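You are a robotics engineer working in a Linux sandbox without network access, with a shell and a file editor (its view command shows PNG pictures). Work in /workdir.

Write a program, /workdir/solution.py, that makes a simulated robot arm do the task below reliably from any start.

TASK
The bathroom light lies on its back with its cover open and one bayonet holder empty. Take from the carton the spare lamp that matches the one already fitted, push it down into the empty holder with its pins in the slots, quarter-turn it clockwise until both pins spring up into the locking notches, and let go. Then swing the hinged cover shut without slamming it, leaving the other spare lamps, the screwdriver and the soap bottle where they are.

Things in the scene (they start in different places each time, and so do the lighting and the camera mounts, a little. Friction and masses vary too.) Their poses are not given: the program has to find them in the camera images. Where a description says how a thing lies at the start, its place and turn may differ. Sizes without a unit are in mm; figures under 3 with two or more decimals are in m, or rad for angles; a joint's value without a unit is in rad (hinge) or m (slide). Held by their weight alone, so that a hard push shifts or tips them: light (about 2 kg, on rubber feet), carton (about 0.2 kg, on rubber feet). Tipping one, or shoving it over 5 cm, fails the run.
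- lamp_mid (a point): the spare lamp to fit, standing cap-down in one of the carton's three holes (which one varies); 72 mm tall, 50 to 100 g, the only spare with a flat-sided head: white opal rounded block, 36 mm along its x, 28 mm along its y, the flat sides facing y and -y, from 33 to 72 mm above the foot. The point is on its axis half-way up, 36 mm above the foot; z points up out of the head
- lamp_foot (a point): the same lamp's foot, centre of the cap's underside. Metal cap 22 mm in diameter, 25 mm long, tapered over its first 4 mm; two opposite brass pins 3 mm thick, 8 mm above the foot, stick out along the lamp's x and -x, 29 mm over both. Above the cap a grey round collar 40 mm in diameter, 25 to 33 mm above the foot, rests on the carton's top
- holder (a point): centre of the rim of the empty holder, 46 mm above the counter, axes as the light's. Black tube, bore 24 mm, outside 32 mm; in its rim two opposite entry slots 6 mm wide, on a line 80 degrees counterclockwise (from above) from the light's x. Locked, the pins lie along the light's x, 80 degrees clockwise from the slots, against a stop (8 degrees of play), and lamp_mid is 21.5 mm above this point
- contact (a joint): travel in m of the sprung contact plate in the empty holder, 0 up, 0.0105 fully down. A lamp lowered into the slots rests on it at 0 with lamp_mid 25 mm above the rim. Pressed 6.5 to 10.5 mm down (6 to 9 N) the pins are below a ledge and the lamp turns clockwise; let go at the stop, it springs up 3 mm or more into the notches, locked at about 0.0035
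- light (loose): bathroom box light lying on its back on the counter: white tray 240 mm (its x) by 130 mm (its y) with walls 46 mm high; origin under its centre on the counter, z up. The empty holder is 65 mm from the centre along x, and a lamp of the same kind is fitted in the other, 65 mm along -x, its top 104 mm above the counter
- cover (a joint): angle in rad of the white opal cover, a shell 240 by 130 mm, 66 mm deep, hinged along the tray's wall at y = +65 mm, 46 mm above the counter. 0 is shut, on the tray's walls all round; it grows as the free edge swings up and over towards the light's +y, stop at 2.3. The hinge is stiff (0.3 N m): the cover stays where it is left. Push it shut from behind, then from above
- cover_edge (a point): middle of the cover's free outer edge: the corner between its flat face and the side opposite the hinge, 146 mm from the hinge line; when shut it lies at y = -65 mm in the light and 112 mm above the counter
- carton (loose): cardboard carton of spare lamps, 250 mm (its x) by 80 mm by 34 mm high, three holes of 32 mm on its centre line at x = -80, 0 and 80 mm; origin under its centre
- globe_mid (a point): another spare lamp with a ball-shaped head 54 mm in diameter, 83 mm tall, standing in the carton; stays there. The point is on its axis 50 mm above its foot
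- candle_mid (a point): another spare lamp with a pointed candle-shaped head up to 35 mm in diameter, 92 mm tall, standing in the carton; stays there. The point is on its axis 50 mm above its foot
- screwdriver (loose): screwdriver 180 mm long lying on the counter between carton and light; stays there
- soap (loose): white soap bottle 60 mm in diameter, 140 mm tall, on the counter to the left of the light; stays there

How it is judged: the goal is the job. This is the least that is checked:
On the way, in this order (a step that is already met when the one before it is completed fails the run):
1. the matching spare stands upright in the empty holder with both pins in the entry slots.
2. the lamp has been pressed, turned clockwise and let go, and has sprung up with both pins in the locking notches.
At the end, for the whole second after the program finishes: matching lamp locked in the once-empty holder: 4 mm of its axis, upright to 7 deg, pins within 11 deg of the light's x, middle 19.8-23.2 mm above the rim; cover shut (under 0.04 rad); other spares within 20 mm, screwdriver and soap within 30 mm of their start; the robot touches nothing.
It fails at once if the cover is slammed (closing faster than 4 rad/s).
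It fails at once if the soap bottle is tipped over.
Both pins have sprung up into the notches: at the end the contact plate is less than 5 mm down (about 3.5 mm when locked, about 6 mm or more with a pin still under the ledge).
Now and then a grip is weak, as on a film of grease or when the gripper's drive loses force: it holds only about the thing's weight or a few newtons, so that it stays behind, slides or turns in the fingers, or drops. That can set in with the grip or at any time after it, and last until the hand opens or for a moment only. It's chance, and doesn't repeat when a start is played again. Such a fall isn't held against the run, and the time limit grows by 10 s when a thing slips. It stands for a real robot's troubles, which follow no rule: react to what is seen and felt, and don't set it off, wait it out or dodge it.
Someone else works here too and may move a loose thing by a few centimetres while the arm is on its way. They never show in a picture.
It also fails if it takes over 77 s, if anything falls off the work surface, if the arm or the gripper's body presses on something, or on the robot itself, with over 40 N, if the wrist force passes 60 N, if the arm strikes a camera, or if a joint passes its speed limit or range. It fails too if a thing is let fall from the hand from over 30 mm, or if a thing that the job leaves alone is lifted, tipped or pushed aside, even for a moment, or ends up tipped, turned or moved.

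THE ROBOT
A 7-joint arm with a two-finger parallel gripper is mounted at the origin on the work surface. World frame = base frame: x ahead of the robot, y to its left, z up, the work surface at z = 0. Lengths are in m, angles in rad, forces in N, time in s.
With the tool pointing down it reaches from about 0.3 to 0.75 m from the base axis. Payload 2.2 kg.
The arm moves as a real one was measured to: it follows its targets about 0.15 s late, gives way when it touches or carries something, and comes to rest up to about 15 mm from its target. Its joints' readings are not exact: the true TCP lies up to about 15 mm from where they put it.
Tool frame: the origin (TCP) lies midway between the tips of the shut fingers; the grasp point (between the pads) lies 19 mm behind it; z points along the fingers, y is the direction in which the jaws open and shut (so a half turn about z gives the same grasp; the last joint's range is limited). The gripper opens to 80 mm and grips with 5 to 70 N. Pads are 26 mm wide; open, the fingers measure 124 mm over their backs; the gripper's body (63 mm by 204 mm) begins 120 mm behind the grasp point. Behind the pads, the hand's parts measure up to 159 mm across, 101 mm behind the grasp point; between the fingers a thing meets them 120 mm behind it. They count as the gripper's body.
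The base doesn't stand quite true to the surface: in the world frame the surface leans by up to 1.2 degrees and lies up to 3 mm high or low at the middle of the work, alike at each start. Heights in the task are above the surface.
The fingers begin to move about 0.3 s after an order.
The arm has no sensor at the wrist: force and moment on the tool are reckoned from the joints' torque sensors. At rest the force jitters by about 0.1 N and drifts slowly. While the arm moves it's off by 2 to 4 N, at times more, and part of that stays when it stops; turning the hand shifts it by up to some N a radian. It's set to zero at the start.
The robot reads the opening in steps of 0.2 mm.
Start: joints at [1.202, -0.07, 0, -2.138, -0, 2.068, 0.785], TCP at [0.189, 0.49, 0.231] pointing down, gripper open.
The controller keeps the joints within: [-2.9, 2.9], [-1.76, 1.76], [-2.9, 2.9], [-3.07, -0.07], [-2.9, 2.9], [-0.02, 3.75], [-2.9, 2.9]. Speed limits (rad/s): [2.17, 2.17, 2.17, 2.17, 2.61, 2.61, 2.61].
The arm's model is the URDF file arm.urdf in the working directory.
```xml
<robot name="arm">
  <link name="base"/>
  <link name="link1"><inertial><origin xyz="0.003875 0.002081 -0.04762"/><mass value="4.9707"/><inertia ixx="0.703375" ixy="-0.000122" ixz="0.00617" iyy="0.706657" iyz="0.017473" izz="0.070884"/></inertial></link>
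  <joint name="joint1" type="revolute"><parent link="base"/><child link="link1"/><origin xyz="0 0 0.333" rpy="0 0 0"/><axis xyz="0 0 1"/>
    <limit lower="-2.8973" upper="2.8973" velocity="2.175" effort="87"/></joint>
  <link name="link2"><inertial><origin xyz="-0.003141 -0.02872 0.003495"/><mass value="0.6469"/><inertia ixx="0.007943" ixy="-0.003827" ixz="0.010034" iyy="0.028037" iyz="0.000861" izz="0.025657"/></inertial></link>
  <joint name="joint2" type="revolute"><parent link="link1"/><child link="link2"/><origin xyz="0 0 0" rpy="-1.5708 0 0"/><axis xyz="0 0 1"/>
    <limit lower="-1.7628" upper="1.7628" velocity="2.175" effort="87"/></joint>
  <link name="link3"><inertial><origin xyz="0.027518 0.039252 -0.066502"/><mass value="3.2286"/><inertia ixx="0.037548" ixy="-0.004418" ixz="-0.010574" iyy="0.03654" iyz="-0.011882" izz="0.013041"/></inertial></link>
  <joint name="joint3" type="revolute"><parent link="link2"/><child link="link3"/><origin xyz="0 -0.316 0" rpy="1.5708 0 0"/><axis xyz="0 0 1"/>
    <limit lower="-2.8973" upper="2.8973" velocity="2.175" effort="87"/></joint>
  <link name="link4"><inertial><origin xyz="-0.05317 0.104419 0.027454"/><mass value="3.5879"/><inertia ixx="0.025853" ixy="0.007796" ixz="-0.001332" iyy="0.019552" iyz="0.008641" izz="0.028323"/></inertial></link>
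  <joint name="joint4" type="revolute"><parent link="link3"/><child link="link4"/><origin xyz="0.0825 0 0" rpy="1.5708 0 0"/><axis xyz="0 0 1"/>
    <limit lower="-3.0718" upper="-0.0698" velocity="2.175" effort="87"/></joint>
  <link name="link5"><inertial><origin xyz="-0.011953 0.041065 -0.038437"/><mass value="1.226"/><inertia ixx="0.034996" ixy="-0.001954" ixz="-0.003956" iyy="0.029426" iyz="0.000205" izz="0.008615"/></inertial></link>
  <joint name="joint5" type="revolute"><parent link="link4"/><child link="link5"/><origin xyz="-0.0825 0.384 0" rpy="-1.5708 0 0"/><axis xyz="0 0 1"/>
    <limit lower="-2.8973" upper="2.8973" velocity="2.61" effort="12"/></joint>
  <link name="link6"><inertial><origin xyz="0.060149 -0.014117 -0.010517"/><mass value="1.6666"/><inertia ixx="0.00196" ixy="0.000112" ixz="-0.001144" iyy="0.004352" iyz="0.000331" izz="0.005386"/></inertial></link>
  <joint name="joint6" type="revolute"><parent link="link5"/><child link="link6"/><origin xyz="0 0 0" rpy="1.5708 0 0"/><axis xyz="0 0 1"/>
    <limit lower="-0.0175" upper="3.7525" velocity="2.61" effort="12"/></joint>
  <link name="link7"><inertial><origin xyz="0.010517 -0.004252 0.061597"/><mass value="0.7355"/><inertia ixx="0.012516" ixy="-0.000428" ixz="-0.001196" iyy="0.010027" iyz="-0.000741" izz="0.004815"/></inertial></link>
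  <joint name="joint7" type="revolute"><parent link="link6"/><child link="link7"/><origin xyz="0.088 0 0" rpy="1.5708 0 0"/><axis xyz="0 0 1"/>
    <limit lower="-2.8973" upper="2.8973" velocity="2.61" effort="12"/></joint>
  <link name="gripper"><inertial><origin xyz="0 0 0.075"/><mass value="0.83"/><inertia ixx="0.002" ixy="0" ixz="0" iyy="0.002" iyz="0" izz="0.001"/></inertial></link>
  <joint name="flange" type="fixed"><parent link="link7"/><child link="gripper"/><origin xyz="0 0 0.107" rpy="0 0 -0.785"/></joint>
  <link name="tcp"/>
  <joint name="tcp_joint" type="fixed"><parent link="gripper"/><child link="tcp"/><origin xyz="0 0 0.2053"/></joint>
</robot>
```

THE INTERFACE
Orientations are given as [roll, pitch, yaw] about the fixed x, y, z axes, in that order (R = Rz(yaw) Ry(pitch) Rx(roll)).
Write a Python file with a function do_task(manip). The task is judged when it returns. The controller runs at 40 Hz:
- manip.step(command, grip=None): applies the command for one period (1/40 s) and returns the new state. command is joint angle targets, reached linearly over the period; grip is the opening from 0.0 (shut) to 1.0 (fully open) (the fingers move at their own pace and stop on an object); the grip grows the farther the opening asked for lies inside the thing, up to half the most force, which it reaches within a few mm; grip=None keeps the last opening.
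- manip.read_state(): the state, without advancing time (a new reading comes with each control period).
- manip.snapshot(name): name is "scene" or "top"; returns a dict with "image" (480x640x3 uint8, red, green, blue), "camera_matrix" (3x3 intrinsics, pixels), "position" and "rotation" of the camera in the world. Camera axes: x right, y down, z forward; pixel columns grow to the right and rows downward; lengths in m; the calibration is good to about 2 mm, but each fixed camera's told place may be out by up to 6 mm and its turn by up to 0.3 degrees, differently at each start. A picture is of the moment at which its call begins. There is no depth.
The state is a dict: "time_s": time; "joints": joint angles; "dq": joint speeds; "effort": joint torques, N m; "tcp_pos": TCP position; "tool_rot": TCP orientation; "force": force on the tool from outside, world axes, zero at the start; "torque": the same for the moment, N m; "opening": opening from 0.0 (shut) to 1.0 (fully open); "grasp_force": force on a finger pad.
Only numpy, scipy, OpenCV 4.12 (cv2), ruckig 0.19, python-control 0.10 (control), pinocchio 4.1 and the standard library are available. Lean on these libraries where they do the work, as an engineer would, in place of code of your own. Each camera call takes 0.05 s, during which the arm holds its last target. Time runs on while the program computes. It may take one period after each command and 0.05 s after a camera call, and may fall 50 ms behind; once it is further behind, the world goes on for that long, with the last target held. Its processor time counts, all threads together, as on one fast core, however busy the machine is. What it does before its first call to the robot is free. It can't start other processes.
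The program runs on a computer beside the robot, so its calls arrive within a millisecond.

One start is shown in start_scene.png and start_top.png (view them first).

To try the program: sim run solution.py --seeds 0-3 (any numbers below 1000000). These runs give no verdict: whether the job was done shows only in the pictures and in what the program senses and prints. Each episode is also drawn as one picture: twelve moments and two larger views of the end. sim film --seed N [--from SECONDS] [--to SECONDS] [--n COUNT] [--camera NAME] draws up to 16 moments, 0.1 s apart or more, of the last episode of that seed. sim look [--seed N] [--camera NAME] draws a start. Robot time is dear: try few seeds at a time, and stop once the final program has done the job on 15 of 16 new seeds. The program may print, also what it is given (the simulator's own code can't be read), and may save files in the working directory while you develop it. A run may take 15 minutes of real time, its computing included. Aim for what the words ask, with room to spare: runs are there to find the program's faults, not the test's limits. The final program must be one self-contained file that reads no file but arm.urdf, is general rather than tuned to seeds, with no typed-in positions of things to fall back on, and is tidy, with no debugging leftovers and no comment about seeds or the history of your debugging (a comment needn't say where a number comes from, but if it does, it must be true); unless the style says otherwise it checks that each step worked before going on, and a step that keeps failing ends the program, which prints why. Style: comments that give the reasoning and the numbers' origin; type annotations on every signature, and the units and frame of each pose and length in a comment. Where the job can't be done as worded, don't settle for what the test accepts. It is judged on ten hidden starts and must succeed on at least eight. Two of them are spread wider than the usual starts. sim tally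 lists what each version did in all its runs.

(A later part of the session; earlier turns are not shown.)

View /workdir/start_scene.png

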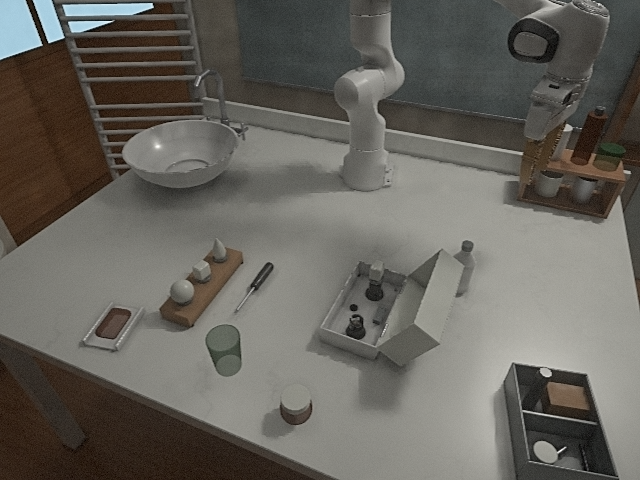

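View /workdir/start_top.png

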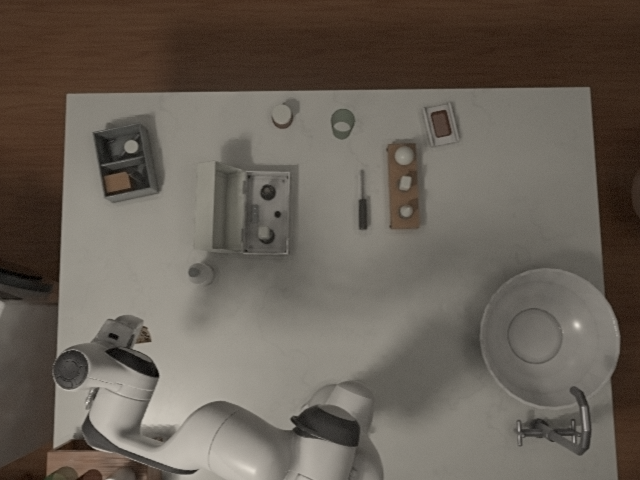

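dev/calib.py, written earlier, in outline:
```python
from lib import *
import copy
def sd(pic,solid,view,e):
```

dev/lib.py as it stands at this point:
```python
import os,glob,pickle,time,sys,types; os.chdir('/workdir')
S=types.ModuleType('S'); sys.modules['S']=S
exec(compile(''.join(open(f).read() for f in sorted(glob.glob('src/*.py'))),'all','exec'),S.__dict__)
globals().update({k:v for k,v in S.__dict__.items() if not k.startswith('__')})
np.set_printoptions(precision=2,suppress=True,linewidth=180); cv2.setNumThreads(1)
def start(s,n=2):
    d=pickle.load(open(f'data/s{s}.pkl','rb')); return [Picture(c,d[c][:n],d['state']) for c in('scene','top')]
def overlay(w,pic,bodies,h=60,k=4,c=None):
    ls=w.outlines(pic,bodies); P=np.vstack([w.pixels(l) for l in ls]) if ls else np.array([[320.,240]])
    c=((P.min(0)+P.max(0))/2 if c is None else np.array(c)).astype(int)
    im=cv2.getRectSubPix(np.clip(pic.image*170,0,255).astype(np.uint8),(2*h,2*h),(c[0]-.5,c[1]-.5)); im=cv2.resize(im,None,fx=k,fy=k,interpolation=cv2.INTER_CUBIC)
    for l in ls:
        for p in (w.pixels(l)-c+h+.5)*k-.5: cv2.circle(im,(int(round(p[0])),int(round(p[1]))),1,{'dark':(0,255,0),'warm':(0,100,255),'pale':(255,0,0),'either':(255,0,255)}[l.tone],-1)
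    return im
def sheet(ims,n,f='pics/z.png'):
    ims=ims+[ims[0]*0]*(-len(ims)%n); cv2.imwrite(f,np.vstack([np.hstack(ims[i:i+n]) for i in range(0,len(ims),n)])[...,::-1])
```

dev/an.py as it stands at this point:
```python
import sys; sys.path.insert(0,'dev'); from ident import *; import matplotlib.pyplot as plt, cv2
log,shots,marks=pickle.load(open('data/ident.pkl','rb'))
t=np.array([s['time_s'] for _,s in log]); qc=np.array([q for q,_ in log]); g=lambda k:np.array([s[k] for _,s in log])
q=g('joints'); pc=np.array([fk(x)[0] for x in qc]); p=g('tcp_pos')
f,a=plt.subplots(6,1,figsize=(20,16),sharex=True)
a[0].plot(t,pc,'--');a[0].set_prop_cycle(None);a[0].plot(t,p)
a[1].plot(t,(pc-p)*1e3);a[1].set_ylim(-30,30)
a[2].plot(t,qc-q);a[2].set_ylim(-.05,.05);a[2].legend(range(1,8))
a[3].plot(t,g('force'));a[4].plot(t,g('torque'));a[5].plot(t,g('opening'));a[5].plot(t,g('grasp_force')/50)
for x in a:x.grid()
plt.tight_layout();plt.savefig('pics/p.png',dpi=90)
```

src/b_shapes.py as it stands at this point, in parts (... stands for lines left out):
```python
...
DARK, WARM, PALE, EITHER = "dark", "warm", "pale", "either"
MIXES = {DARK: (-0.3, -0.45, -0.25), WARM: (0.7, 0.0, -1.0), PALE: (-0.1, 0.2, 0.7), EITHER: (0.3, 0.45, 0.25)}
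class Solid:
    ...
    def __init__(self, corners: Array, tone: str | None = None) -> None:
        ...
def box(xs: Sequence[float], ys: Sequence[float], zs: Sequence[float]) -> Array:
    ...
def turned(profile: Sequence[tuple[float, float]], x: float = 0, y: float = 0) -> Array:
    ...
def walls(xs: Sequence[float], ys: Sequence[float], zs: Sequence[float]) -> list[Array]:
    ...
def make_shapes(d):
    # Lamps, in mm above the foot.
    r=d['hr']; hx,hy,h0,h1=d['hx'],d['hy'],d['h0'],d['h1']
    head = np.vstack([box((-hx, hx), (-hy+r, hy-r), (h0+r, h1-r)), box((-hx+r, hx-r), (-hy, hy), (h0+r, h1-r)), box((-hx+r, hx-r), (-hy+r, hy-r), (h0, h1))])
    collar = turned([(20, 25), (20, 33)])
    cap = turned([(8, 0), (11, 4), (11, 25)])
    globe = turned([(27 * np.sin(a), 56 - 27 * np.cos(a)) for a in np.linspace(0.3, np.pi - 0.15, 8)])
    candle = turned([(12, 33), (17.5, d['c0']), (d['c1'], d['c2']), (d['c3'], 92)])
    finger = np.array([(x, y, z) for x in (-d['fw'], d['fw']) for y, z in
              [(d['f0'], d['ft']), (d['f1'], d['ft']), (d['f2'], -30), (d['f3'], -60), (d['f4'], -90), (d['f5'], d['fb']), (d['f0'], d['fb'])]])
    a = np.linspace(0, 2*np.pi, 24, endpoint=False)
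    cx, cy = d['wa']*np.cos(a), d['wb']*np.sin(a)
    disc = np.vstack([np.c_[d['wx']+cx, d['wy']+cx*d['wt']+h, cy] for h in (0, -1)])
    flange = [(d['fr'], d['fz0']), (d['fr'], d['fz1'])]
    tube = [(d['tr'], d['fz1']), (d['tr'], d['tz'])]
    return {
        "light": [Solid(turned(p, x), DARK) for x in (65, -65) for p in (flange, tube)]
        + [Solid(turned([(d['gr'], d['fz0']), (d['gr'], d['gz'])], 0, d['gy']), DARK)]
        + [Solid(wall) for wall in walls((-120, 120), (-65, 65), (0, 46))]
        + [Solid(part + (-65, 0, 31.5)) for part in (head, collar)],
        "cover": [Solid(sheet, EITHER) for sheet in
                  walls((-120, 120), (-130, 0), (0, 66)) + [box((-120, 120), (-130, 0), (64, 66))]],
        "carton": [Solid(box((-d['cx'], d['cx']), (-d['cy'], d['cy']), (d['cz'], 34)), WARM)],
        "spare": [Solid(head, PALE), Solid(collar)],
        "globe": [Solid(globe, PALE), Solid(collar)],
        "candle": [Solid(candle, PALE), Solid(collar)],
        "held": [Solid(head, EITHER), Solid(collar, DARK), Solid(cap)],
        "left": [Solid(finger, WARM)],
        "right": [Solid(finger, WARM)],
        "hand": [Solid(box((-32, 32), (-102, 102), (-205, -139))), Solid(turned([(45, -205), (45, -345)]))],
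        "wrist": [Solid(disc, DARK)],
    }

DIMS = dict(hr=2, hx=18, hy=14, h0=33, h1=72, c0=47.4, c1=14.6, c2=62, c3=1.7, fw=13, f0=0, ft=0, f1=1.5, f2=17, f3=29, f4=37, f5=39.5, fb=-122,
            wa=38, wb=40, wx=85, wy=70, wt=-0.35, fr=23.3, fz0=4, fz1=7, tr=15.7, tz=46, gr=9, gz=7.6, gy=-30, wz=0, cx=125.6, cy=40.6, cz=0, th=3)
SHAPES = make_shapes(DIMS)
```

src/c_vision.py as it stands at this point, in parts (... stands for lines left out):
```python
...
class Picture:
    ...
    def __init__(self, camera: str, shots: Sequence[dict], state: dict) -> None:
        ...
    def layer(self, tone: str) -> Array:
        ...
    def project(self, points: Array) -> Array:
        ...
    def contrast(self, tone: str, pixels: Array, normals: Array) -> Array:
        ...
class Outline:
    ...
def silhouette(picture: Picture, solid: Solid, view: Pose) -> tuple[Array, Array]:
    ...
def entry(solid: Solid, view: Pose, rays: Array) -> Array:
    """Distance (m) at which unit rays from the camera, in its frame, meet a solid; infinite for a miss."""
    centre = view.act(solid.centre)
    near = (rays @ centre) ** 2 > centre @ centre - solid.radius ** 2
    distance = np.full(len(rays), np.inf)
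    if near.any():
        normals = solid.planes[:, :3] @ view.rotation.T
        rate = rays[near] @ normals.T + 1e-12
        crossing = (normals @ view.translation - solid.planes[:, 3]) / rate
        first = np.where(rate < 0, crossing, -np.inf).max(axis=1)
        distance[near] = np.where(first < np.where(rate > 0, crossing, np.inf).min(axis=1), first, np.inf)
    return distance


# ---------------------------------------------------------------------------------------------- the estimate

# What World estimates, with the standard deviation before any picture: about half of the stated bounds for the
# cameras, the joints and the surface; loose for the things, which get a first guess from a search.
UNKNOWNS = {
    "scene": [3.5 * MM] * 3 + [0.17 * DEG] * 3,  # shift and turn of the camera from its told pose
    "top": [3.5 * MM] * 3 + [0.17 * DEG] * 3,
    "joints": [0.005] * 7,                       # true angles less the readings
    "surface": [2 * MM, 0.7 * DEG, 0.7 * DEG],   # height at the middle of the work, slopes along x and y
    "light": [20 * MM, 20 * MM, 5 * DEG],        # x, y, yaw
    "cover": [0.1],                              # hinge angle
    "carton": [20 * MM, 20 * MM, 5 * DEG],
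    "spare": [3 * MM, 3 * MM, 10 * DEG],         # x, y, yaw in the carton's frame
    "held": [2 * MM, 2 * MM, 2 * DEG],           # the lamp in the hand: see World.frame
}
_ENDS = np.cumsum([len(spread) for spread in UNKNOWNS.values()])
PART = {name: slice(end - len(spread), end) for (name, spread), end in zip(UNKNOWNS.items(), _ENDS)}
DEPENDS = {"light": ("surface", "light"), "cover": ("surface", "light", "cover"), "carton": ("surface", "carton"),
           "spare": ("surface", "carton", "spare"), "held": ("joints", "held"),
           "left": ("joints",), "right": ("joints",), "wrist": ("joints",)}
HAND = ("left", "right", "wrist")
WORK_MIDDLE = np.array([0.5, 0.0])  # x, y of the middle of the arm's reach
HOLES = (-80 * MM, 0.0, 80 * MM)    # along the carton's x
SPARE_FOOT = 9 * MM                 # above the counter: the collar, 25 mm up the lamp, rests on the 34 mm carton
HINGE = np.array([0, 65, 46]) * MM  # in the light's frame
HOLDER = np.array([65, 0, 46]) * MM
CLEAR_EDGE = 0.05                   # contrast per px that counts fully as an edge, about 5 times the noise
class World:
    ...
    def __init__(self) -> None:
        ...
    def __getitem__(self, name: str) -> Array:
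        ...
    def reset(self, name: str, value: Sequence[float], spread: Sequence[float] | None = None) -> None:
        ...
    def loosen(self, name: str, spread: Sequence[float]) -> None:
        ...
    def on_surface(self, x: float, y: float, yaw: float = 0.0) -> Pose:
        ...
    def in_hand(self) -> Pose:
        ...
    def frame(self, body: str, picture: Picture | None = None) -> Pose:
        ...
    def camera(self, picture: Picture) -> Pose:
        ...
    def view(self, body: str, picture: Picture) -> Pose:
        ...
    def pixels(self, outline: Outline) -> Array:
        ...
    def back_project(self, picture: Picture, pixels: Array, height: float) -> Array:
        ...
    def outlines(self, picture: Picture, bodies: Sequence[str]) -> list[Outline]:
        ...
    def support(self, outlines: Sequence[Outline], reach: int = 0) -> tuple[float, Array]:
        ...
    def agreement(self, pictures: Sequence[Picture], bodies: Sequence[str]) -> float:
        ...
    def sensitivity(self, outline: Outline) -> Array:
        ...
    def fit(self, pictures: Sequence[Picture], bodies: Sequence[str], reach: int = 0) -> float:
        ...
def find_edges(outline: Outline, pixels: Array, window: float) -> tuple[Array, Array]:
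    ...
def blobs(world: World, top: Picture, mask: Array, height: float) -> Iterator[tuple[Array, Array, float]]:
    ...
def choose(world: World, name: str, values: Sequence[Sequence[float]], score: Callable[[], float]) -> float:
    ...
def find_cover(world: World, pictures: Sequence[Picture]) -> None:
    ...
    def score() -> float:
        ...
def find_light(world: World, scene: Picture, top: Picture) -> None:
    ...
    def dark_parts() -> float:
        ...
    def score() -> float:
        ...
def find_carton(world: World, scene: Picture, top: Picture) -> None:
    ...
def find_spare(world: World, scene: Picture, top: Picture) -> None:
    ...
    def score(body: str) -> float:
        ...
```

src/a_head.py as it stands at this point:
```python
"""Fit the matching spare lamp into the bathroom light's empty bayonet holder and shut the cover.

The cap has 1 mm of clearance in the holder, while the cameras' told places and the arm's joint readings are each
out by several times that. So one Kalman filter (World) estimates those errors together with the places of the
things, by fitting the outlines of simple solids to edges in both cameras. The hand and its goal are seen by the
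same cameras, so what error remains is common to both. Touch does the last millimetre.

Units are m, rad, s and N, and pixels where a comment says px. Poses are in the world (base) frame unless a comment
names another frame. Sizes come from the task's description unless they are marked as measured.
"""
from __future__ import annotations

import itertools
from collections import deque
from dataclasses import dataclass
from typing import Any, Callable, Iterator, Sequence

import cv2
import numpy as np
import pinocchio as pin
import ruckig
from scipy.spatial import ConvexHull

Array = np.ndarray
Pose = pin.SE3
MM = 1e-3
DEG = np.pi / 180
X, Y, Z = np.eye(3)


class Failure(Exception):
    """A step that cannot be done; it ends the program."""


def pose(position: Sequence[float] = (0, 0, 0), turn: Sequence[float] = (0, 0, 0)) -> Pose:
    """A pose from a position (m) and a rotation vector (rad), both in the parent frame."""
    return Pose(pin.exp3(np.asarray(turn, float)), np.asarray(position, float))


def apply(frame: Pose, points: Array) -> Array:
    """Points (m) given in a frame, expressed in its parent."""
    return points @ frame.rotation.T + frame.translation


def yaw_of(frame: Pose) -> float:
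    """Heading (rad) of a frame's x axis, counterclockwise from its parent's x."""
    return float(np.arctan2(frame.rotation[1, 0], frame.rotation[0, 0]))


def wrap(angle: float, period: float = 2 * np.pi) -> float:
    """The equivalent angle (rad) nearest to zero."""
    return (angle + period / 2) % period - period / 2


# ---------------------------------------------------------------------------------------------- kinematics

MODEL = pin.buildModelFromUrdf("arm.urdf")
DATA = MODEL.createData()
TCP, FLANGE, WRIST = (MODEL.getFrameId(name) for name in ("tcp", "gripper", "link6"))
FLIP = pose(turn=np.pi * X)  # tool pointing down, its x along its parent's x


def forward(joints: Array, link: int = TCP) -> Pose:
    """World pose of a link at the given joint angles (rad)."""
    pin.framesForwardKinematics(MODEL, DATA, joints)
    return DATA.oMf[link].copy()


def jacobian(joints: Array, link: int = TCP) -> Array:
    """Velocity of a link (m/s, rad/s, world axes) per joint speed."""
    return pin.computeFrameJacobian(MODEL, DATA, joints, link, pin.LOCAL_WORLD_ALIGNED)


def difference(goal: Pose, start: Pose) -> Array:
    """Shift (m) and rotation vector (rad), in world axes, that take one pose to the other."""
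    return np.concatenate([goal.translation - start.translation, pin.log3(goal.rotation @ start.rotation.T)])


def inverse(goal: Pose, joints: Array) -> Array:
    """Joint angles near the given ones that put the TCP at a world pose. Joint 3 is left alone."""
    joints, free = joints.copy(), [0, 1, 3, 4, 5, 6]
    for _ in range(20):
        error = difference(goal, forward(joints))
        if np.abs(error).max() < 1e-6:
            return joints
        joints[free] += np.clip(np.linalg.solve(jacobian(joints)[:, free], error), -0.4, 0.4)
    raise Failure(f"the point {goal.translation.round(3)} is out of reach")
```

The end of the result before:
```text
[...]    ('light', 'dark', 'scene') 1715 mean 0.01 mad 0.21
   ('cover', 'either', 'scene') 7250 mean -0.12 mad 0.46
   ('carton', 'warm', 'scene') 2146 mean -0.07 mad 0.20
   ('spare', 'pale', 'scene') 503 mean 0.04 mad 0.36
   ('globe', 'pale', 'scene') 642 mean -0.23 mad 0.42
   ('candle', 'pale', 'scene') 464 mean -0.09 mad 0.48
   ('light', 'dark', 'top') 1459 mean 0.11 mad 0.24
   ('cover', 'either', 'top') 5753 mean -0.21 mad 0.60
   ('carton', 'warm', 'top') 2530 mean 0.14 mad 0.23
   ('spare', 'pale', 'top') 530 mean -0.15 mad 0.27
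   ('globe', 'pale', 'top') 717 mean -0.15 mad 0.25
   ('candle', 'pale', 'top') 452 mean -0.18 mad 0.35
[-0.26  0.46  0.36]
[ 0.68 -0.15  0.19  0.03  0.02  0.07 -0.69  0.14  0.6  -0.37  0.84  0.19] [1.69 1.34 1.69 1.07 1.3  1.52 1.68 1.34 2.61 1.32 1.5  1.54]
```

```bash
cd /workdir; sed -i 's/hr=2, hx=18, hy=14, h0=33, h1=72, c0=47.4, c1=14.6/hr=2.5, hx=16.6, hy=12.7, h0=34.5, h1=72, c0=48, c1=14.7/; s/fz0=4, fz1=7, tr=15.7, tz=46, gr=9, gz=7.6/fz0=3, fz1=6.2, tr=15.7, tz=45, gr=9.1, gz=7/' src/b_shapes.py; OMP_NUM_THREADS=1 python3 dev/calib.py | head -25
cat > dev/t3.py <<'E'
from calib import *
log,shots,marks=pickle.load(open('data/ident.pkl','rb'))
P=[(Picture('scene',[a],s),Picture('top',[b],s)) for s,a,b in shots]
w=World()
for f in (find_light,find_carton,find_spare): f(w,*P[0])
w.bodies-={'light','cover'}
obs=[(p,['carton']) for p in P[0]]
for i in (7,6,2,8,9,10,11,12,13,14,15,3,4,1):
    print(i,w.fit([P[i][0]],['left','right'],8),w['joints']*1e3); obs.append((P[i][0],['left','right']))
    if i in(12,14): print(w.fit([P[i][1]],['left','right'],5)); obs.append((P[i][1],['left','right']))
for i in range(4): calib([(w,obs)],'fw f0 ft f1 f2 f3 f4 f5 fb'.split(),show=i==3)
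print(w['joints']*1e3,w['scene']*1e3,w['top']*1e3)
for p,b in obs[2:]:
    w2=copy.deepcopy(w); w2.covariance*=1e-6; w2.loosen(p.camera,[0,0,0,.01,.01,.01]); o=w.outlines(p,b); a=w.pixels(o[0]).mean(0); w2.fit([p],b); print(p.camera,w2.pixels(o[0]).mean(0)-a)
sheet([overlay(w,P[i][0],['left','right'],h=55) for i in (3,6,7,8,10,12,13,15)]+[overlay(w,P[i][c],['wrist'],h=55) for i,c in ((3,0),(15,0),(3,1),(7,1))],4)
pickle.dump(w.mean,open('data/ident_mean.pkl','wb'))
E
OMP_NUM_THREADS=1 python3 dev/t3.py
```

View /workdir/pics/z.png

```text
0 [  0.49   0.14 -14.03] [-79.81   0.16 -25.35] [3.21 4.22]
1 [ 0.61  0.05 12.82] [-0.04  0.07  1.65] [2.95 3.97]
2 [  0.52   0.15 -11.74] [ 79.8    0.91 -19.57] [2.74 4.18]
3 [ 0.56 -0.01  2.35] [0.43 0.88 1.46] [2.46 3.48]
4 [  0.65   0.02 -12.17] [80.47 -0.52 -2.06] [2.91 4.24]
5 [ 0.65  0.07 -6.04] [ -0.42  -0.04 -12.58] [2.7  4.06]
6 [ 0.43  0.1  -3.23] [80.04 -0.24 17.74] [2.71 4.2 ]
7 [ 0.57  0.14 -7.75] [  0.35   0.97 -13.54] [2.39 3.81]
8 [0.54 0.13 8.34] [-1.52 -1.18 -6.92] [2.28 3.55]
9 [0.63 0.09 7.98] [-80.64   0.35 -22.46] [2.62 4.04]
10 [  0.64   0.06 -10.01] [-0.34  0.32 -6.95] [2.68 4.5 ]
11 [  0.6    0.09 -13.28] [-80.5   -0.7    2.61] [2.55 3.75]
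12 [ 0.48  0.05 -9.43] [-0.03 -0.63  4.24] [2.52 3.39]
13 [ 0.54  0.05 -6.96] [80.56  0.75 14.73] [3.03 4.24]
14 [ 0.46 -0.01 10.46] [  0.38  -0.62 -25.75] [2.46 3.73]
15 [  0.52   0.19 -13.18] [ 0.63  0.24 15.69] [2.9  3.54]
16 [ 0.55  0.13 -4.47] [-1.06 -1.07 11.66] [2.76 3.39]
17 [ 0.57  0.12 -3.7 ] [-79.94   0.33   3.49] [2.87 3.72]
18 [  0.6    0.06 -11.93] [ 0.07 -0.28 14.95] [2.98 4.24]
19 [  0.43   0.15 -12.38] [-79.8   -1.36  -4.21] [2.5  3.58]
20 [0.49 0.08 0.9 ] [-80.89  -0.26 -10.46] [2.41 3.85]
21 [  0.59   0.04 -11.87] [-79.34   0.94   8.37] [2.45 3.41]
22 [0.58 0.15 4.34] [-78.6    0.45 -21.53] [2.78 3.99]
23 [  0.52   0.06 -11.36] [-79.37   0.28  -5.63] [2.44 3.45]
{'hr': (3.076, 0.25), 'hx': (16.581, 0.11), 'hy': (12.719, 0.1), 'h0': (34.702, 0.3), 'h1': (72.104, 0.26), 'c0': (48.15, 0.39), 'c1': (14.729, 0.13), 'c3': (1.738, 0.24), 'fr': (23.304, 0.05), 'fz0': (2.82, 0.17), 'fz1': (6.142, 0.24), 'tr': (15.699, 0.07), 'tz': (44.81, 0.21), 'gr': (9.112, 0.08), 'gz': (7.064, 0.27), 'gy': (-29.981, 0.1), 'cx': (125.672, 0.06), 'cy': (40.647, 0.04), 'cz': (0.161, 0.12)}
7 0.87253381570838 [ 1.78  3.92  2.45 -4.72  5.38 -3.55 -0.1 ]
6 0.855331852742889 [-0.36  4.13  0.66 -4.86  9.36 -4.26  3.25]
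2 0.7765971097008592 [ 1.66  6.35  0.2  -2.97 10.56 -4.25  2.6 ]
8 0.8536806761698312 [ 2.78  5.87 -0.26 -1.46 12.45 -2.24  2.43]
9 0.885290819042875 [ 2.9   6.91 -0.22 -1.76 13.3  -2.75  2.28]
10 0.8805357540251418 [ 2.59  7.48 -0.07 -1.66 14.13 -2.06  2.42]
11 0.8784922556959529 [ 2.08  7.53  0.12 -1.76 14.02 -2.11  3.58]
12 0.7496795654258627 [ 2.5   7.39 -0.83 -2.89 17.82 -7.98  0.84]
0.8404804322572729
13 0.7853978140243435 [ 2.31  7.27 -0.85 -3.93 18.43 -7.    1.32]
14 0.8248662697587206 [ 1.58  6.85  1.02 -2.27 20.51 -9.94  1.44]
0.5955711852533982
15 0.8276210706892242 [ 0.81  5.41  2.5  -3.35 21.1  -9.99  1.88]
3 0.7995871239878223 [  0.74   5.35   2.46  -3.33  21.12 -10.02   1.77]
4 0.8115015130208576 [ 0.62  5.48  2.51 -3.21 21.12 -9.96  1.55]
1 0.7981248606736815 [ 2.31  3.9   1.46 -5.93 21.53 -9.34  3.63]
{'fw': (12.525, 0.07), 'f0': (0.772, 0.08), 'ft': (-0.506, 0.51), 'f1': (0.957, 0.23), 'f2': (17.013, 0.25), 'f3': (28.741, 0.21), 'f4': (37.688, 0.16), 'f5': (38.82, 0.18), 'fb': (-124.858, 0.53)}
   ('carton', 'warm', 'scene') 90 mean -0.07 mad 0.20
   ('carton', 'warm', 'top') 112 mean 0.02 mad 0.25
   ('left', 'warm', 'scene') 759 mean -0.09 mad 0.34
   ('right', 'warm', 'scene') 698 mean 0.08 mad 0.40
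   ('left', 'warm', 'top') 40 mean -0.19 mad 0.59
   ('right', 'warm', 'top') 33 mean 0.35 mad 0.45
[  0.51   6.03   2.96  -3.18  24.5  -14.43  11.53] [-2.27 -1.51  1.81  2.41 -1.06 -0.48] [ 0.1   0.72 -1.4   2.57  1.72  0.94]
scene [0.03 0.08]
scene [0.09 0.02]
scene [-0.1   0.07]
scene [-0.07 -0.1 ]
scene [ 0.04 -0.08]
scene [-0.03  0.16]
scene [ 0.17 -0.32]
scene [-0.11  0.16]
top [0.27 0.14]
scene [ 0.12 -0.18]
scene [-0.14  0.21]
top [-0.28 -0.26]
scene [-0.03  0.56]
scene [ 0.02 -0.25]
scene [ 0.04 -0.11]
scene [ 0.01 -0.02]
```

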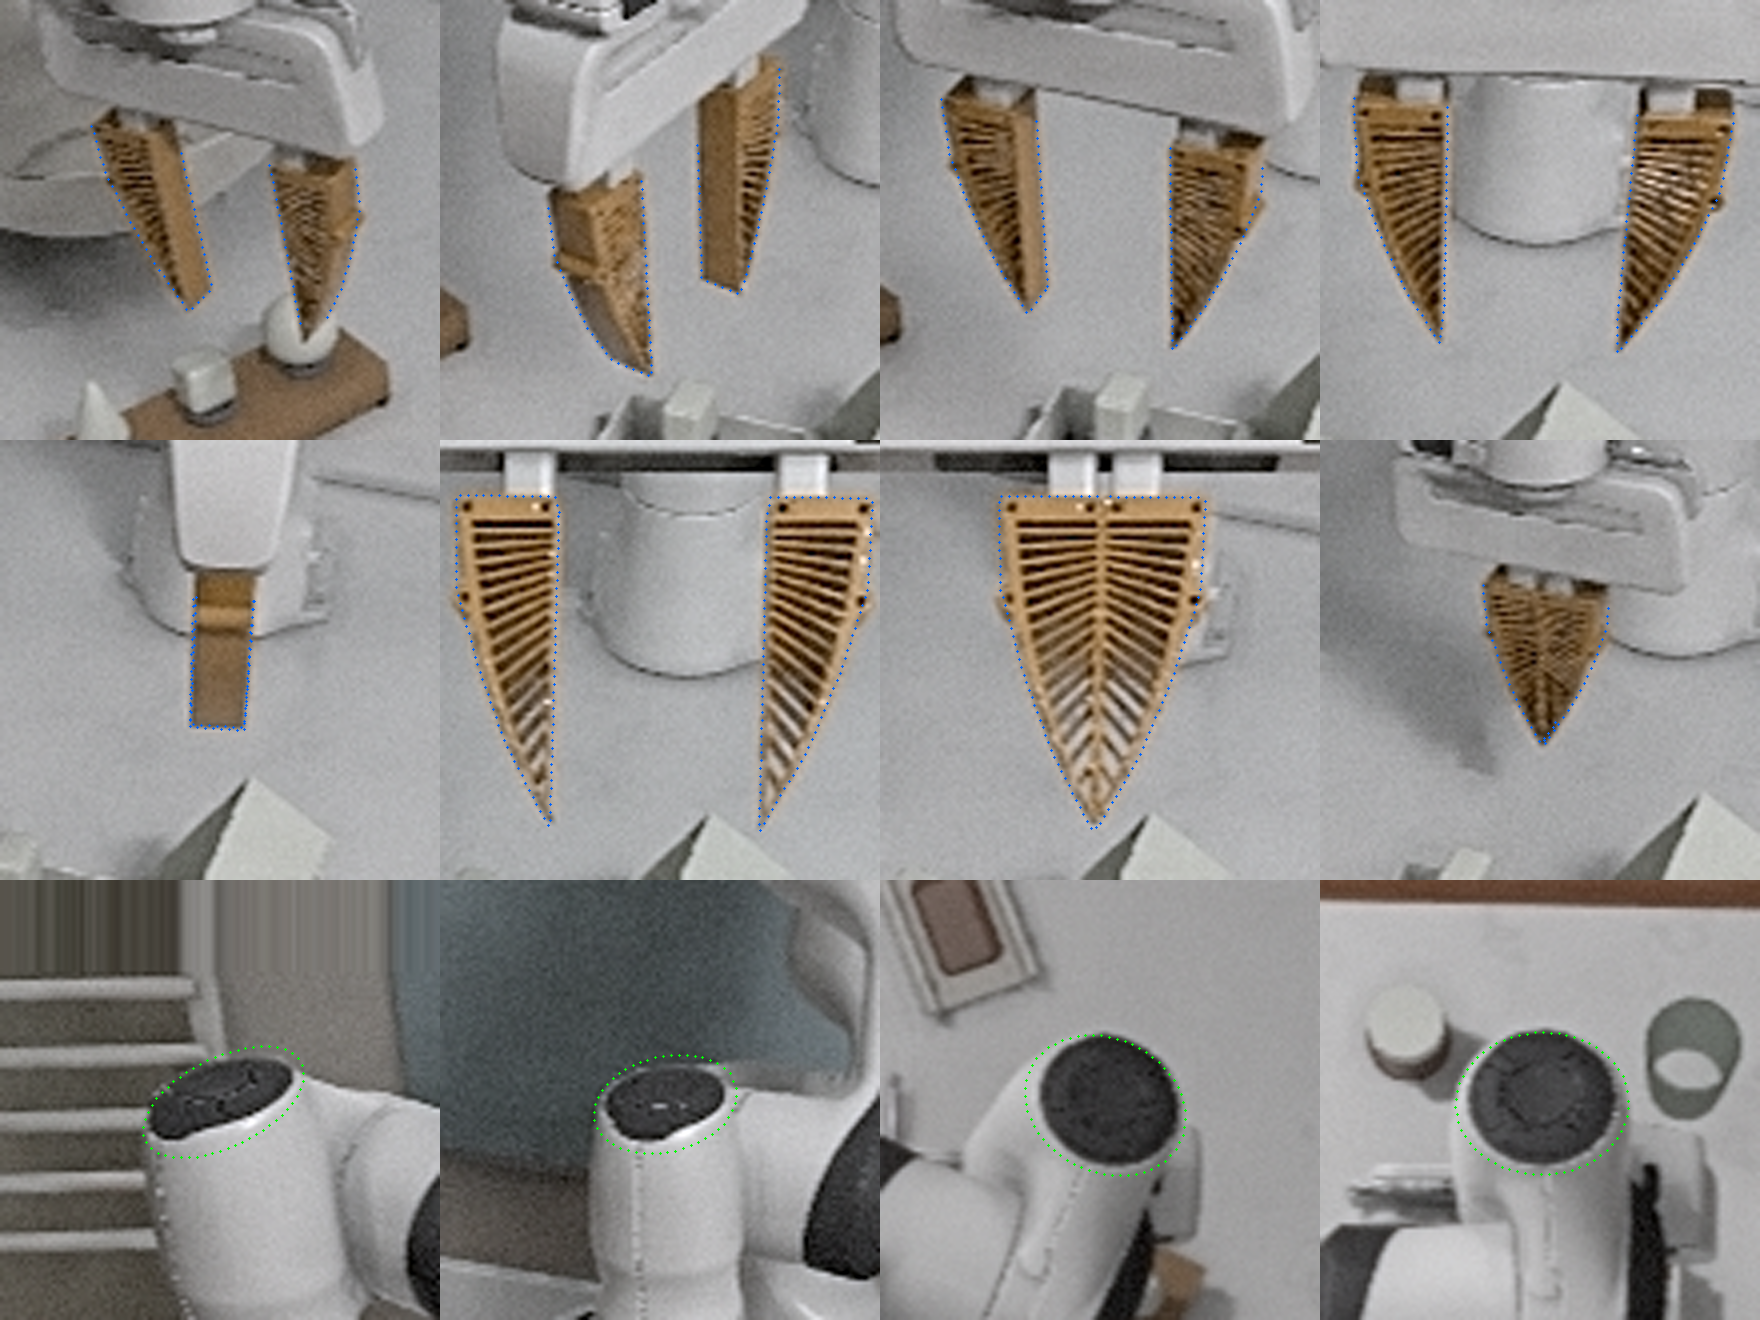

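```bash
cd /workdir; sed -i 's/fw=13, f0=0, ft=0, f1=1.5, f2=17, f3=29, f4=37, f5=39.5, fb=-122/fw=12.5, f0=0.7, ft=0, f1=1.2, f2=17.2, f3=28.9, f4=37.7, f5=38.8, fb=-124.4/; s/wa=38, wb=40, wx=85, wy=70, wt=-0.35/wa=33, wb=34, wx=88, wy=72, wt=-0.3/' src/b_shapes.py; sed -i 's/"joints": \[0.005\] \* 7,  /"joints": [0.01] * 7,   /' src/c_vision.py
python3 - <<'E'
s=open('dev/t3.py').read()
s=s.replace("print(w['joints']*1e3,w['scene']","""obs2=obs+[(P[i][1],['wrist']) for i in (1,2,3,6,7,8,12,14,15,16)]
for i in range(6): calib([(w,obs2+[(P[i][0],['wrist']) for i in (3,15,16)])],'wa wb wx wy wt'.split(),show=i==5)
for i in range(3): calib([(w,obs2)],'wa wb wx wy'.split(),show=i==2)
obs=obs2
print(w['joints']*1e3,w['scene']""")
open('dev/t3.py','w').write(s)
E
OMP_NUM_THREADS=1 python3 dev/t3.py | tail -n +17
```

```text
{'fw': (12.55, 0.07), 'f0': (0.832, 0.08), 'ft': (-0.796, 0.51), 'f1': (0.892, 0.24), 'f2': (16.829, 0.25), 'f3': (28.568, 0.21), 'f4': (37.767, 0.16), 'f5': (38.738, 0.2), 'fb': (-125.53, 0.54)}
   ('carton', 'warm', 'scene') 89 mean -0.06 mad 0.18
   ('carton', 'warm', 'top') 112 mean 0.02 mad 0.24
   ('left', 'warm', 'scene') 756 mean -0.09 mad 0.35
   ('right', 'warm', 'scene') 693 mean 0.06 mad 0.41
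   ('left', 'warm', 'top') 40 mean -0.27 mad 0.64
   ('right', 'warm', 'top') 33 mean 0.34 mad 0.40
{'wa': (34.126, 0.08), 'wb': (33.542, 0.07), 'wx': (86.858, 0.31), 'wy': (72.283, 0.18), 'wt': (-0.22, 0.0)}
   ('carton', 'warm', 'scene') 91 mean -0.13 mad 0.25
   ('carton', 'warm', 'top') 112 mean -0.04 mad 0.19
   ('left', 'warm', 'scene') 757 mean -0.11 mad 0.33
   ('right', 'warm', 'scene') 691 mean 0.05 mad 0.41
   ('left', 'warm', 'top') 42 mean -0.24 mad 0.60
   ('right', 'warm', 'top') 34 mean 0.24 mad 0.42
   ('wrist', 'dark', 'top') 556 mean 0.01 mad 0.24
   ('wrist', 'dark', 'scene') 119 mean -0.41 mad 0.66
{'wa': (34.099, 0.08), 'wb': (33.623, 0.08), 'wx': (86.341, 0.42), 'wy': (72.852, 0.27)}
   ('carton', 'warm', 'scene') 91 mean -0.09 mad 0.23
   ('carton', 'warm', 'top') 112 mean -0.03 mad 0.21
   ('left', 'warm', 'scene') 756 mean -0.10 mad 0.35
   ('right', 'warm', 'scene') 693 mean 0.05 mad 0.41
   ('left', 'warm', 'top') 42 mean -0.26 mad 0.61
   ('right', 'warm', 'top') 34 mean 0.27 mad 0.47
   ('wrist', 'dark', 'top') 556 mean 0.01 mad 0.25
[  0.31   5.04   3.11  -3.78  24.87 -15.81  11.99] [-3.35 -1.92  2.02  2.93 -1.   -0.34] [ 0.44 -1.   -3.93  3.92  1.69  1.42]
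scene [0.04 0.12]
scene [0.1  0.02]
scene [-0.15  0.08]
scene [-0.1  -0.07]
scene [0.02 0.07]
scene [-0.03  0.14]
scene [ 0.16 -0.34]
scene [-0.12  0.2 ]
top [0.36 0.21]
scene [ 0.14 -0.11]
scene [-0.18  0.3 ]
top [0.18 0.24]
scene [-0.01  0.5 ]
scene [ 0.06 -0.17]
scene [ 0.06 -0.08]
scene [ 0.06 -0.07]
top [0.1  0.03]
top [0.03 0.11]
top [0.1 0. ]
top [-0.01 -0.05]
top [ 0.02 -0.04]
top [-0.07 -0.06]
top [-0.07 -0.08]
top [-0.11  0.04]
top [-0.02  0.05]
top [ 0.01 -0.03]
```

```bash
cd /workdir; sed -i 's/wa=33, wb=34, wx=88, wy=72, wt=-0.3/wa=34.1, wb=33.6, wx=86.6, wy=72.6, wt=-0.22/' src/b_shapes.py
python3 - <<'E'
s=open('src/a_head.py').read()
a=s.index('def inverse')
s=s[:a]+'''def inverse(goal: Pose, joints: Array) -> Array:
    """Joint angles (rad) near the given ones that put the TCP at a world pose."""
    joints = joints.copy()
    ease = np.array([1, 1, 0.02, 1, 1, 1, 1])  # sparing joint 3 keeps the elbow up
    for _ in range(30):
        error = difference(goal, forward(joints))
        if np.abs(error).max() < 1e-6:
            return joints
        rates = jacobian(joints)
        step = ease * (rates.T @ np.linalg.solve(rates * ease @ rates.T + 1e-8 * np.eye(6), error))
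        joints += step / max(1.0, np.abs(step).max() / 0.4)
    raise Failure(f"the point {goal.translation.round(3)} is out of reach")


'''
open('src/a_head.py','w').write(s)
s=open('src/c_vision.py').read()
s+='''def follow_thing(world: World, scene: Picture, name: str) -> None:
    """Look again at the light or the carton, which someone may have moved by a few cm."""
    bodies = ["light", "cover"] if name == "light" else ["carton"]
    before = world.mean.copy(), world.covariance.copy()
    world.loosen(name, UNKNOWNS[name])
    reach = 28  # px, over 50 mm
    choose(world, name, world[name] + np.outer([0, -5, 5, -10, 10, -15, 15], (0, 0, DEG)),
           lambda: world.support(world.outlines(scene, bodies), reach)[0])
    if world.fit([scene], bodies, reach) < 0.35:
        raise Failure(f"the {name} is no longer to be seen")
    change = world[name] - before[0][PART[name]]
    if np.hypot(*change[:2]) < 1.5 * MM and abs(change[2]) < DEG:
        world.mean, world.covariance = before  # not moved: keep what both cameras saw
    else:
        print(f"the {name} has moved by {np.hypot(*change[:2]) / MM:.0f} mm")


'''
open('src/c_vision.py','w').write(s)
E
cat > src/d_arm.py <<'E'
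# ---------------------------------------------------------------------------------------------- the arm

PERIOD = 1 / 40
# The arm's own controller, fitted to a recording of its motion: a spring and damper at each joint and another at the
# flange, against dry friction and a steady load, acting about 3.5 periods after a command. Units are N, m, rad, s.
JOINT_SPRING = np.diag([40.0, 30, 50, 25, 35, 25, 10])
JOINT_DAMPER = np.diag([5.7, 5.8, 5.0, 5.6, 3.4, 2.0, 1.2])
FLANGE_SPRING = np.diag([680.0] * 3 + [15.0] * 3)
FLANGE_DAMPER = np.diag([30.0] * 3 + [2.0] * 3)
FRICTION = np.array([0.91, 1.34, 0.75, 0.68, 0.90, 0.78, 0.36])
STEADY_LOAD = np.array([-0.08, -0.95, 0.05, 0.68, 0.08, 0.08, -0.05])
MAX_JOINT_SPEED = 1.9  # rad/s, under the lowest limit of 2.17


def timing(duration: float, ramp: float = 0.35) -> Iterator[float]:
    """Progress from 0 to 1, one value per period: a smooth move that would take a duration (s) at its top speed."""
    request, trajectory = ruckig.InputParameter(1), ruckig.Trajectory(1)
    speed = 1 / max(duration, 0.02)
    request.target_position = [1.0]
    request.max_velocity, request.max_acceleration, request.max_jerk = [speed], [2 * speed / ramp], [4 * speed / ramp ** 2]
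    ruckig.Ruckig(1).calculate(request, trajectory)
    for time in np.arange(PERIOD, trajectory.duration + PERIOD, PERIOD):
        yield trajectory.at_time(time)[0][0]


def between(start: Pose, goal: Pose, share: float) -> Pose:
    """A pose on the way between two world poses, swinging round the base so as to keep clear of it."""
    a, b = (np.array([np.hypot(x, y), np.arctan2(y, x), z]) for x, y, z in (start.translation, goal.translation))
    radius, bearing, z = a + share * (b - a)
    return Pose(pin.exp3(share * difference(goal, start)[3:]) @ start.rotation,
                np.array([radius * np.cos(bearing), radius * np.sin(bearing), z]))


def raised(frame: Pose, height: float) -> Pose:
    """A world pose shifted up by a height (m)."""
    return pose(height * Z) * frame


class Arm:
    """Moves the TCP to world poses, as corrected by the estimate of the joints' errors."""

    def __init__(self, manip: Any, world: World) -> None:
        self.manip, self.world = manip, world
        self.state = manip.read_state()
        self.plan = deque([np.array(self.state["joints"])] * 5, maxlen=5)  # the latest planned joint readings
        self.command = self.plan[-1]
        self.load = STEADY_LOAD.copy()  # N m, learned by integral action
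        self.grip = 1.0
        self.wrenches = deque([np.zeros(6)], maxlen=4)
        self.zero = np.zeros(6)

    @property
    def actual(self) -> Pose:
        """Where the TCP is."""
        return forward(self.state["joints"] + self.world["joints"])

    @property
    def planned(self) -> Pose:
        """Where the TCP has last been sent."""
        return forward(self.plan[-1] + self.world["joints"])

    @property
    def gap(self) -> float:
        """Distance (m) between the pads."""
        return self.state["opening"] * 80 * MM

    @property
    def wrench(self) -> Array:
        """Force (N) and moment (N m) on the tool since the last tare, in world axes, averaged over 0.1 s."""
        return np.mean(self.wrenches, axis=0) - self.zero

    def tare(self) -> None:
        """Take the present reading as no contact."""
        self.zero = np.mean(self.wrenches, axis=0)

    def step(self, goal: Pose | None = None, soft: bool = False) -> None:
        """Run one period towards a world pose, by default the last one.

        Damping, inertia and friction are fed forward. In free space the remaining error is fed back too (gains tuned
        on a simulation of the fitted model). When soft it is not, so the arm gives way to what it touches.
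        """
        offset, plan = self.world["joints"], self.plan
        plan.append(plan[-1] if goal is None else inverse(goal, plan[-1] + offset) - offset)
        speed, acceleration = (plan[4] - plan[3]) / PERIOD, (plan[4] - 2 * plan[3] + plan[2]) / PERIOD ** 2
        if np.abs(speed).max() > MAX_JOINT_SPEED:
            raise Failure("the path needs a joint to move too fast")
        error = (plan[0] + plan[1]) / 2 - self.state["joints"]
        flange, tip = jacobian(plan[4], FLANGE), jacobian(plan[4])
        compliance = np.linalg.inv(JOINT_SPRING + flange.T @ FLANGE_SPRING @ flange)
        torque = (JOINT_DAMPER + flange.T @ FLANGE_DAMPER @ flange) @ speed
        if soft:
            # The joint springs alone would turn being held up into a sideways push: make that force vertical.
            sag = compliance @ tip[2]
            correction = (sag / (tip[2] @ sag) - np.linalg.pinv(tip)[:, 2]) * (tip[2] @ error)
            torque += 0.8 * FRICTION * np.clip(speed / 0.005, -1, 1)
        else:
            correction = 0.5 * np.clip(error, -0.03, 0.03)
            self.load += FRICTION * np.clip(error / 0.005, -1, 1) * PERIOD
            self.load = np.clip(self.load, STEADY_LOAD - 1.5 * FRICTION, STEADY_LOAD + 1.5 * FRICTION)
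            torque += pin.crba(MODEL, DATA, plan[4]) @ acceleration
            torque += 0.8 * FRICTION * np.clip(speed / 0.005 + error / 0.002, -1, 1)
        self.command = plan[4] + compliance @ (torque + self.load) + correction
        self.state = self.manip.step(self.command, self.grip)
        self.wrenches.append(np.concatenate([self.state["force"], self.state["torque"]]))

    def wait(self, duration: float, soft: bool = False) -> None:
        """Hold the pose for a time (s)."""
        for _ in range(round(duration / PERIOD)):
            self.step(soft=soft)

    def move(self, goal: Pose, speed: float = 0.45, stop: Callable[[], bool] | None = None, soft: bool = False) -> bool:
        """Move to a world pose at up to a speed (m/s) and 1.3 rad/s. False if stop() ended the move early."""
        start = self.planned
        way = difference(goal, start)
        length = np.linalg.norm(way[:3])
        for share in timing(max(length / speed, np.linalg.norm(way[3:]) / 1.3), min(0.25 + length, 0.5)):
            self.step(between(start, goal, share), soft)
            if stop and stop():
                return False
        return True

    def settle(self) -> None:
        """Wait, for up to 0.8 s, until the TCP rests within half a mm of its goal."""
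        for count in range(32):
            before = self.actual
            self.step()
            if count >= 4 and all(np.linalg.norm(difference(other, self.actual)[:3]) < limit
                                  for other, limit in ((self.planned, 0.5 * MM), (before, 0.08 * MM))):
                return

    def set_gap(self, gap: float, soft: bool = False) -> None:
        """Send the pads to a gap (m) and wait until they stop; they start 0.3 s late."""
        self.grip = gap / (80 * MM)
        self.wait(0.4, soft)
        for _ in range(16):
            before = self.gap
            self.wait(0.075, soft)
            if abs(self.gap - before) < 0.3 * MM:
                return

    def look(self, camera: str, count: int = 2) -> Picture:
        """A picture, averaged over some frames against noise. The arm must be at rest."""
        before = self.manip.read_state()
        shots = [self.manip.snapshot(camera) for _ in range(count)]
        self.state = self.manip.read_state()
        return Picture(camera, shots, {**before, "joints": (3 * before["joints"] + self.state["joints"]) / 4})


E
cat > src/e_task.py <<'E'
# ---------------------------------------------------------------------------------------------- the job

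GRIP_HEIGHT = 39 * MM
SLOT_TURN = 80 * DEG


class Job:
    def __init__(self, manip):
        self.world = World()
        self.arm = Arm(manip, self.world)

    def log(self, *a):
        print("%.1f" % self.arm.state["time_s"], *[np.round(x, 2) if isinstance(x, (np.ndarray, float)) else x for x in a])

    def survey(self):
        scene, top = self.arm.look("scene"), self.arm.look("top")
        find_light(self.world, scene, top)
        find_carton(self.world, scene, top)
        find_spare(self.world, scene, top)

    def sight_hand(self, reach=4):
        arm, world = self.arm, self.world
        arm.settle()
        scene, top = arm.look("scene"), arm.look("top", 1)
        world.loosen("joints", [0.0005] * 7)
        b = arm.actual
        s1 = world.fit([top], ["wrist"], 2 * reach)
        s2 = world.fit([scene], ["left", "right"], reach)
        self.log("hand", s1, s2, difference(arm.actual, b) * 1e3, world["joints"] * 1e3)
        return scene

    def grasp_pose(self):
        spare = self.world.frame("spare")
        flip = round(yaw_of(spare) / np.pi) * np.pi
        return spare * pose(GRIP_HEIGHT * Z, flip * Z) * FLIP

    def pick(self):
        arm, world = self.arm, self.world
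        arm.grip = 0.8
        goal = raised(self.grasp_pose(), 0.09)
        start = arm.planned
        high = raised(goal, 0.23 - goal.translation[2])
        arm.move(high)
        arm.move(goal)
        scene = self.sight_hand(12)
        follow_thing(world, scene, "carton")
        arm.move(raised(self.grasp_pose(), 0.05))
        scene = self.sight_hand()
        follow_thing(world, scene, "carton")
        arm.move(raised(self.grasp_pose(), 0.045))
        arm.tare()
        arm.move(self.grasp_pose(), 0.08)
        arm.settle()
        arm.set_gap(0.0, True)
        self.log("gap", arm.gap * 1e3, arm.wrench, arm.state["grasp_force"])
        rel = arm.actual.actInv(world.frame("spare"))
        self.log("rel", rel.translation * 1e3)
        world.reset("held", (rel.translation[0], rel.translation[2], 0))
        world.bodies.remove("spare"); world.bodies.add("held")
        arm.look("scene")
        arm.move(raised(arm.planned, 0.115), 0.2)
        self.sight_hand()

    def over_holder(self, height, turn=SLOT_TURN):
        return self.world.frame("light") * pose(HOLDER + height * Z, turn * Z) * self.world.in_hand().inverse()

    def foot(self):
        return self.world.frame("light").actInv(self.arm.actual * self.world.in_hand()).translation - HOLDER

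    def press(self, force, goal, speed=0.02):
        v = np.clip(0.0025 * (force - self.arm.wrench[2]), -speed, speed)
        self.arm.step(raised(goal, self.arm.planned.translation[2] - goal.translation[2] - v * PERIOD), True)

    def insert(self):
        arm, world = self.arm, self.world
        arm.move(self.over_holder(0.08))
        scene = self.sight_hand()
        follow_thing(world, scene, "light")
        arm.move(self.over_holder(0.015))
        scene = self.sight_hand()
        follow_thing(world, scene, "light")
        arm.move(self.over_holder(0.012))
        arm.settle()
        arm.tare()
        arm.move(self.over_holder(-0.011), 0.02, lambda: arm.wrench[2] > 4)
        self.log("down", self.foot() * 1e3, arm.wrench)
        goal = arm.planned
        for i in range(50):
            self.press(13, goal)
        self.log("pressed", self.foot() * 1e3, arm.wrench)
        arm.look("scene")
        if self.foot()[2] > -0.015:
            raise Failure("not in")
        axis = pose((arm.actual * world.in_hand()).translation)
        goal = arm.planned
        t0 = arm.wrench[5]
        angle = 0
        while angle < 100 * DEG and arm.wrench[5] - t0 < 0.4:
            angle += PERIOD * (min(0.9, 0.1 + angle * 10) if angle < 70 * DEG else 0.25)
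            here = axis * pose(turn=-angle * Z) * axis.inverse() * goal
            self.press(13, here)
        self.log("turned", angle / DEG, wrap(yaw_of(arm.actual) - world["light"][2]) / DEG, self.foot() * 1e3, arm.wrench)
        for i in range(50):
            self.press(0, here)
        self.log("eased", wrap(yaw_of(arm.actual) - world["light"][2]) / DEG, self.foot() * 1e3, arm.wrench)
        arm.look("scene")
        arm.set_gap(0.055, True)
        arm.move(raised(arm.actual, 0.15), 0.25)
        self.sight_hand()


def do_task(manip: Any) -> None:
    job = Job(manip)
    try:
        job.survey()
        job.pick()
        job.insert()
    except Failure as failure:
        print("stopped:", failure)
E
cat > dev/rec.py <<'E'

# ---- dev recorder
import pickle as _pk
_inner=do_task; _LOG={'steps':[],'pics':[]}
_look=Arm.look; _step=Arm.step
def _l(self,camera,count=2):
    p=_look(self,camera,count); w=self.world
    _LOG['pics'].append(dict(t=self.state['time_s'],camera=camera,matrix=p.matrix,told=p.told.homogeneous,joints=p.joints,gap=p.gap,image=p.image.astype(np.float16),mean=w.mean.copy(),cov=w.covariance.copy(),bodies=set(w.bodies),holes=dict(w.holes))); return p
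def _s(self,*a,**k):
    _step(self,*a,**k); _LOG['steps'].append((self.state,self.plan[-1],self.command,self.world.mean.copy(),self.zero,self.load.copy()))
Arm.look=_l; Arm.step=_s
def do_task(manip):
    try: _inner(manip)
    finally:
        tag='%d'%(abs(_LOG['pics'][0]['told'][:3,3].sum())*1e7%1e6); print('TAG',tag)
        _pk.dump(_LOG,open('/workdir/data/r_%s.pkl'%tag,'wb'))
E
cat > dev/go.sh <<'E'
#!/bin/bash
cd /workdir; cat src/*.py dev/rec.py > dev/try.py; sim run dev/try.py --seeds $1 > dev/out.txt 2>&1; cat dev/out.txt
awk '/^seed [0-9]+:/{s=$2; sub(":","",s)} /TAG/{system("mv data/r_"$2".pkl data/run"s".pkl")}' dev/out.txt
E
chmod +x dev/go.sh; python3 -c "
import sys; sys.path.insert(0,'dev')
from lib import *
print(pin.crba(MODEL,DATA,np.ones(7)), len(list(timing(1))), len(list(timing(.01,.25))))"; dev/go.sh 0-1
```

```text
[[ 1.16  0.38 -0.13 -0.58 -0.05 -0.09  0.  ]
 [ 0.38  1.94  0.43 -0.58 -0.17 -0.02  0.01]
 [-0.13  0.43  0.49  0.06  0.    0.07  0.  ]
 [-0.58 -0.58  0.06  0.85  0.11  0.03 -0.01]
 [-0.05 -0.17  0.    0.11  0.07  0.   -0.  ]
 [-0.09 -0.02  0.07  0.03  0.    0.07 -0.  ]
 [ 0.    0.01  0.   -0.01 -0.   -0.    0.01]] 54 9
seed 0: ran (26.89 s, 0.69 s of it while the program computed)
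  peaks (forces smoothed over 0.04 s; joint_speed as a share of its limit): {'wrist_N': 13.95, 'joint_speed': 0.51}
  printed:
    4.2 hand 1.0 0.71 [ -8.43   4.02  -6.24  17.57  21.65 -12.77] [ -1.55   5.3   -2.61  -6.48   6.23 -15.56   4.56]
    5.6 hand 1.0 0.76 [-0.04 -0.34 -0.02  0.63 -0.29 -5.69] [ -2.52   5.7   -2.69  -6.09   7.31 -15.55   8.35]
    8.4 gap 25.97 [ 1.35  1.33  0.7   0.22 -0.22 -0.03] 35.0
    8.4 rel [-0.41 -0.6  38.76]
    10.4 hand 1.0 0.58 [ 0.56 -0.19  0.88 -0.86 -0.93  0.69] [ -2.95   5.02  -1.83  -4.53   7.18 -16.57   8.14]
    12.5 hand 1.0 0.7 [ 1.83  5.67  2.13 13.31 -4.51 -3.22] [ -4.55   5.29   3.78  -0.16  21.43 -13.48   6.93]
    14.0 hand 1.0 0.66 [-0.21  0.24 -0.23  0.58  0.49  0.86] [ -5.59   5.5    5.08  -0.45  22.02 -13.34   5.88]
    16.6 down [  1.56   1.46 -10.01] [ 1.37  3.5   1.58  0.97 -0.31 -0.08]
    17.8 pressed [  1.4    1.54 -20.41] [-1.49  2.73 10.43  0.79  0.2   0.02]
    21.5 turned 100.23 -18.84 [  2.28  -0.56 -20.42] [ 5.86 -7.78 10.8  -1.88 -1.18  0.05]
    22.8 eased -19.94 [  2.6   -0.64 -20.  ] [ 6.03 -7.9   1.36 -1.76 -1.06 -0.07]
    25.5 hand 1.0 0.89 [ 0.09  0.16 -0.64  0.84  0.45 -5.93] [ -5.21   6.68   4.52  -0.55  23.11 -12.37  11.11]
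    TAG 652233
seed 1: ran (27.06 s, 0.68 s of it while the program computed)
  peaks (forces smoothed over 0.04 s; joint_speed as a share of its limit): {'wrist_N': 12.97, 'joint_speed': 0.48}
  printed:
    4.2 hand 1.0 0.79 [ -8.52   5.98  -8.67  19.36  20.52 -10.73] [  0.1    6.22  -0.96 -12.02  11.17  -8.8    2.16]
    5.6 hand 1.0 0.77 [ 0.6  -0.2   0.98  0.59 -2.36 -3.8 ] [  0.03   4.66  -1.37 -11.37  13.55  -9.18   3.66]
    8.4 gap 25.97 [ 0.81 -0.52  1.42 -0.07 -0.17 -0.02] 34.96
    8.4 rel [-0.59 -0.73 38.81]
    10.4 hand 1.0 0.77 [ 1.    0.3   1.45  0.67 -2.97 -1.38] [  0.02   2.83  -0.81  -9.88  16.1  -10.15   3.94]
    13.0 hand 1.0 0.56 [ 2.31  4.75  0.67  9.51 -4.16 -1.55] [ 1.39  6.35  1.24 -3.84 25.56 -7.77  4.32]
    14.1 hand 1.0 0.41 [-0.5   0.41  0.51 -0.04  0.61 -1.42] [ 1.81  4.77  1.52 -4.85 25.32 -8.93  6.55]
    16.7 down [ 1.23  1.21 -9.36] [-0.83  1.83  3.95  1.1   0.13  0.01]
    17.9 pressed [  1.     1.56 -18.56] [ 0.18  2.58 10.38  0.88 -0.02 -0.02]
    21.6 turned 99.52 -17.46 [  2.51  -0.83 -19.5 ] [-2.71 -4.37 13.51 -0.98 -0.42  0.4 ]
    22.8 eased -18.48 [  2.89  -1.13 -18.82] [-3.69 -4.13  1.8  -0.69 -0.22  0.22]
    25.6 hand 0.96 0.88 [-0.29 -0.67 -1.1  -1.14  2.71 -2.6 ] [  0.55   7.05   2.35  -3.54  24.03 -10.75   9.12]
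    TAG 86470
seed 0 drawn, picture: /workdir/pics/film_28_0.png
seed 1 drawn, picture: /workdir/pics/film_28_1.png
2 run
```

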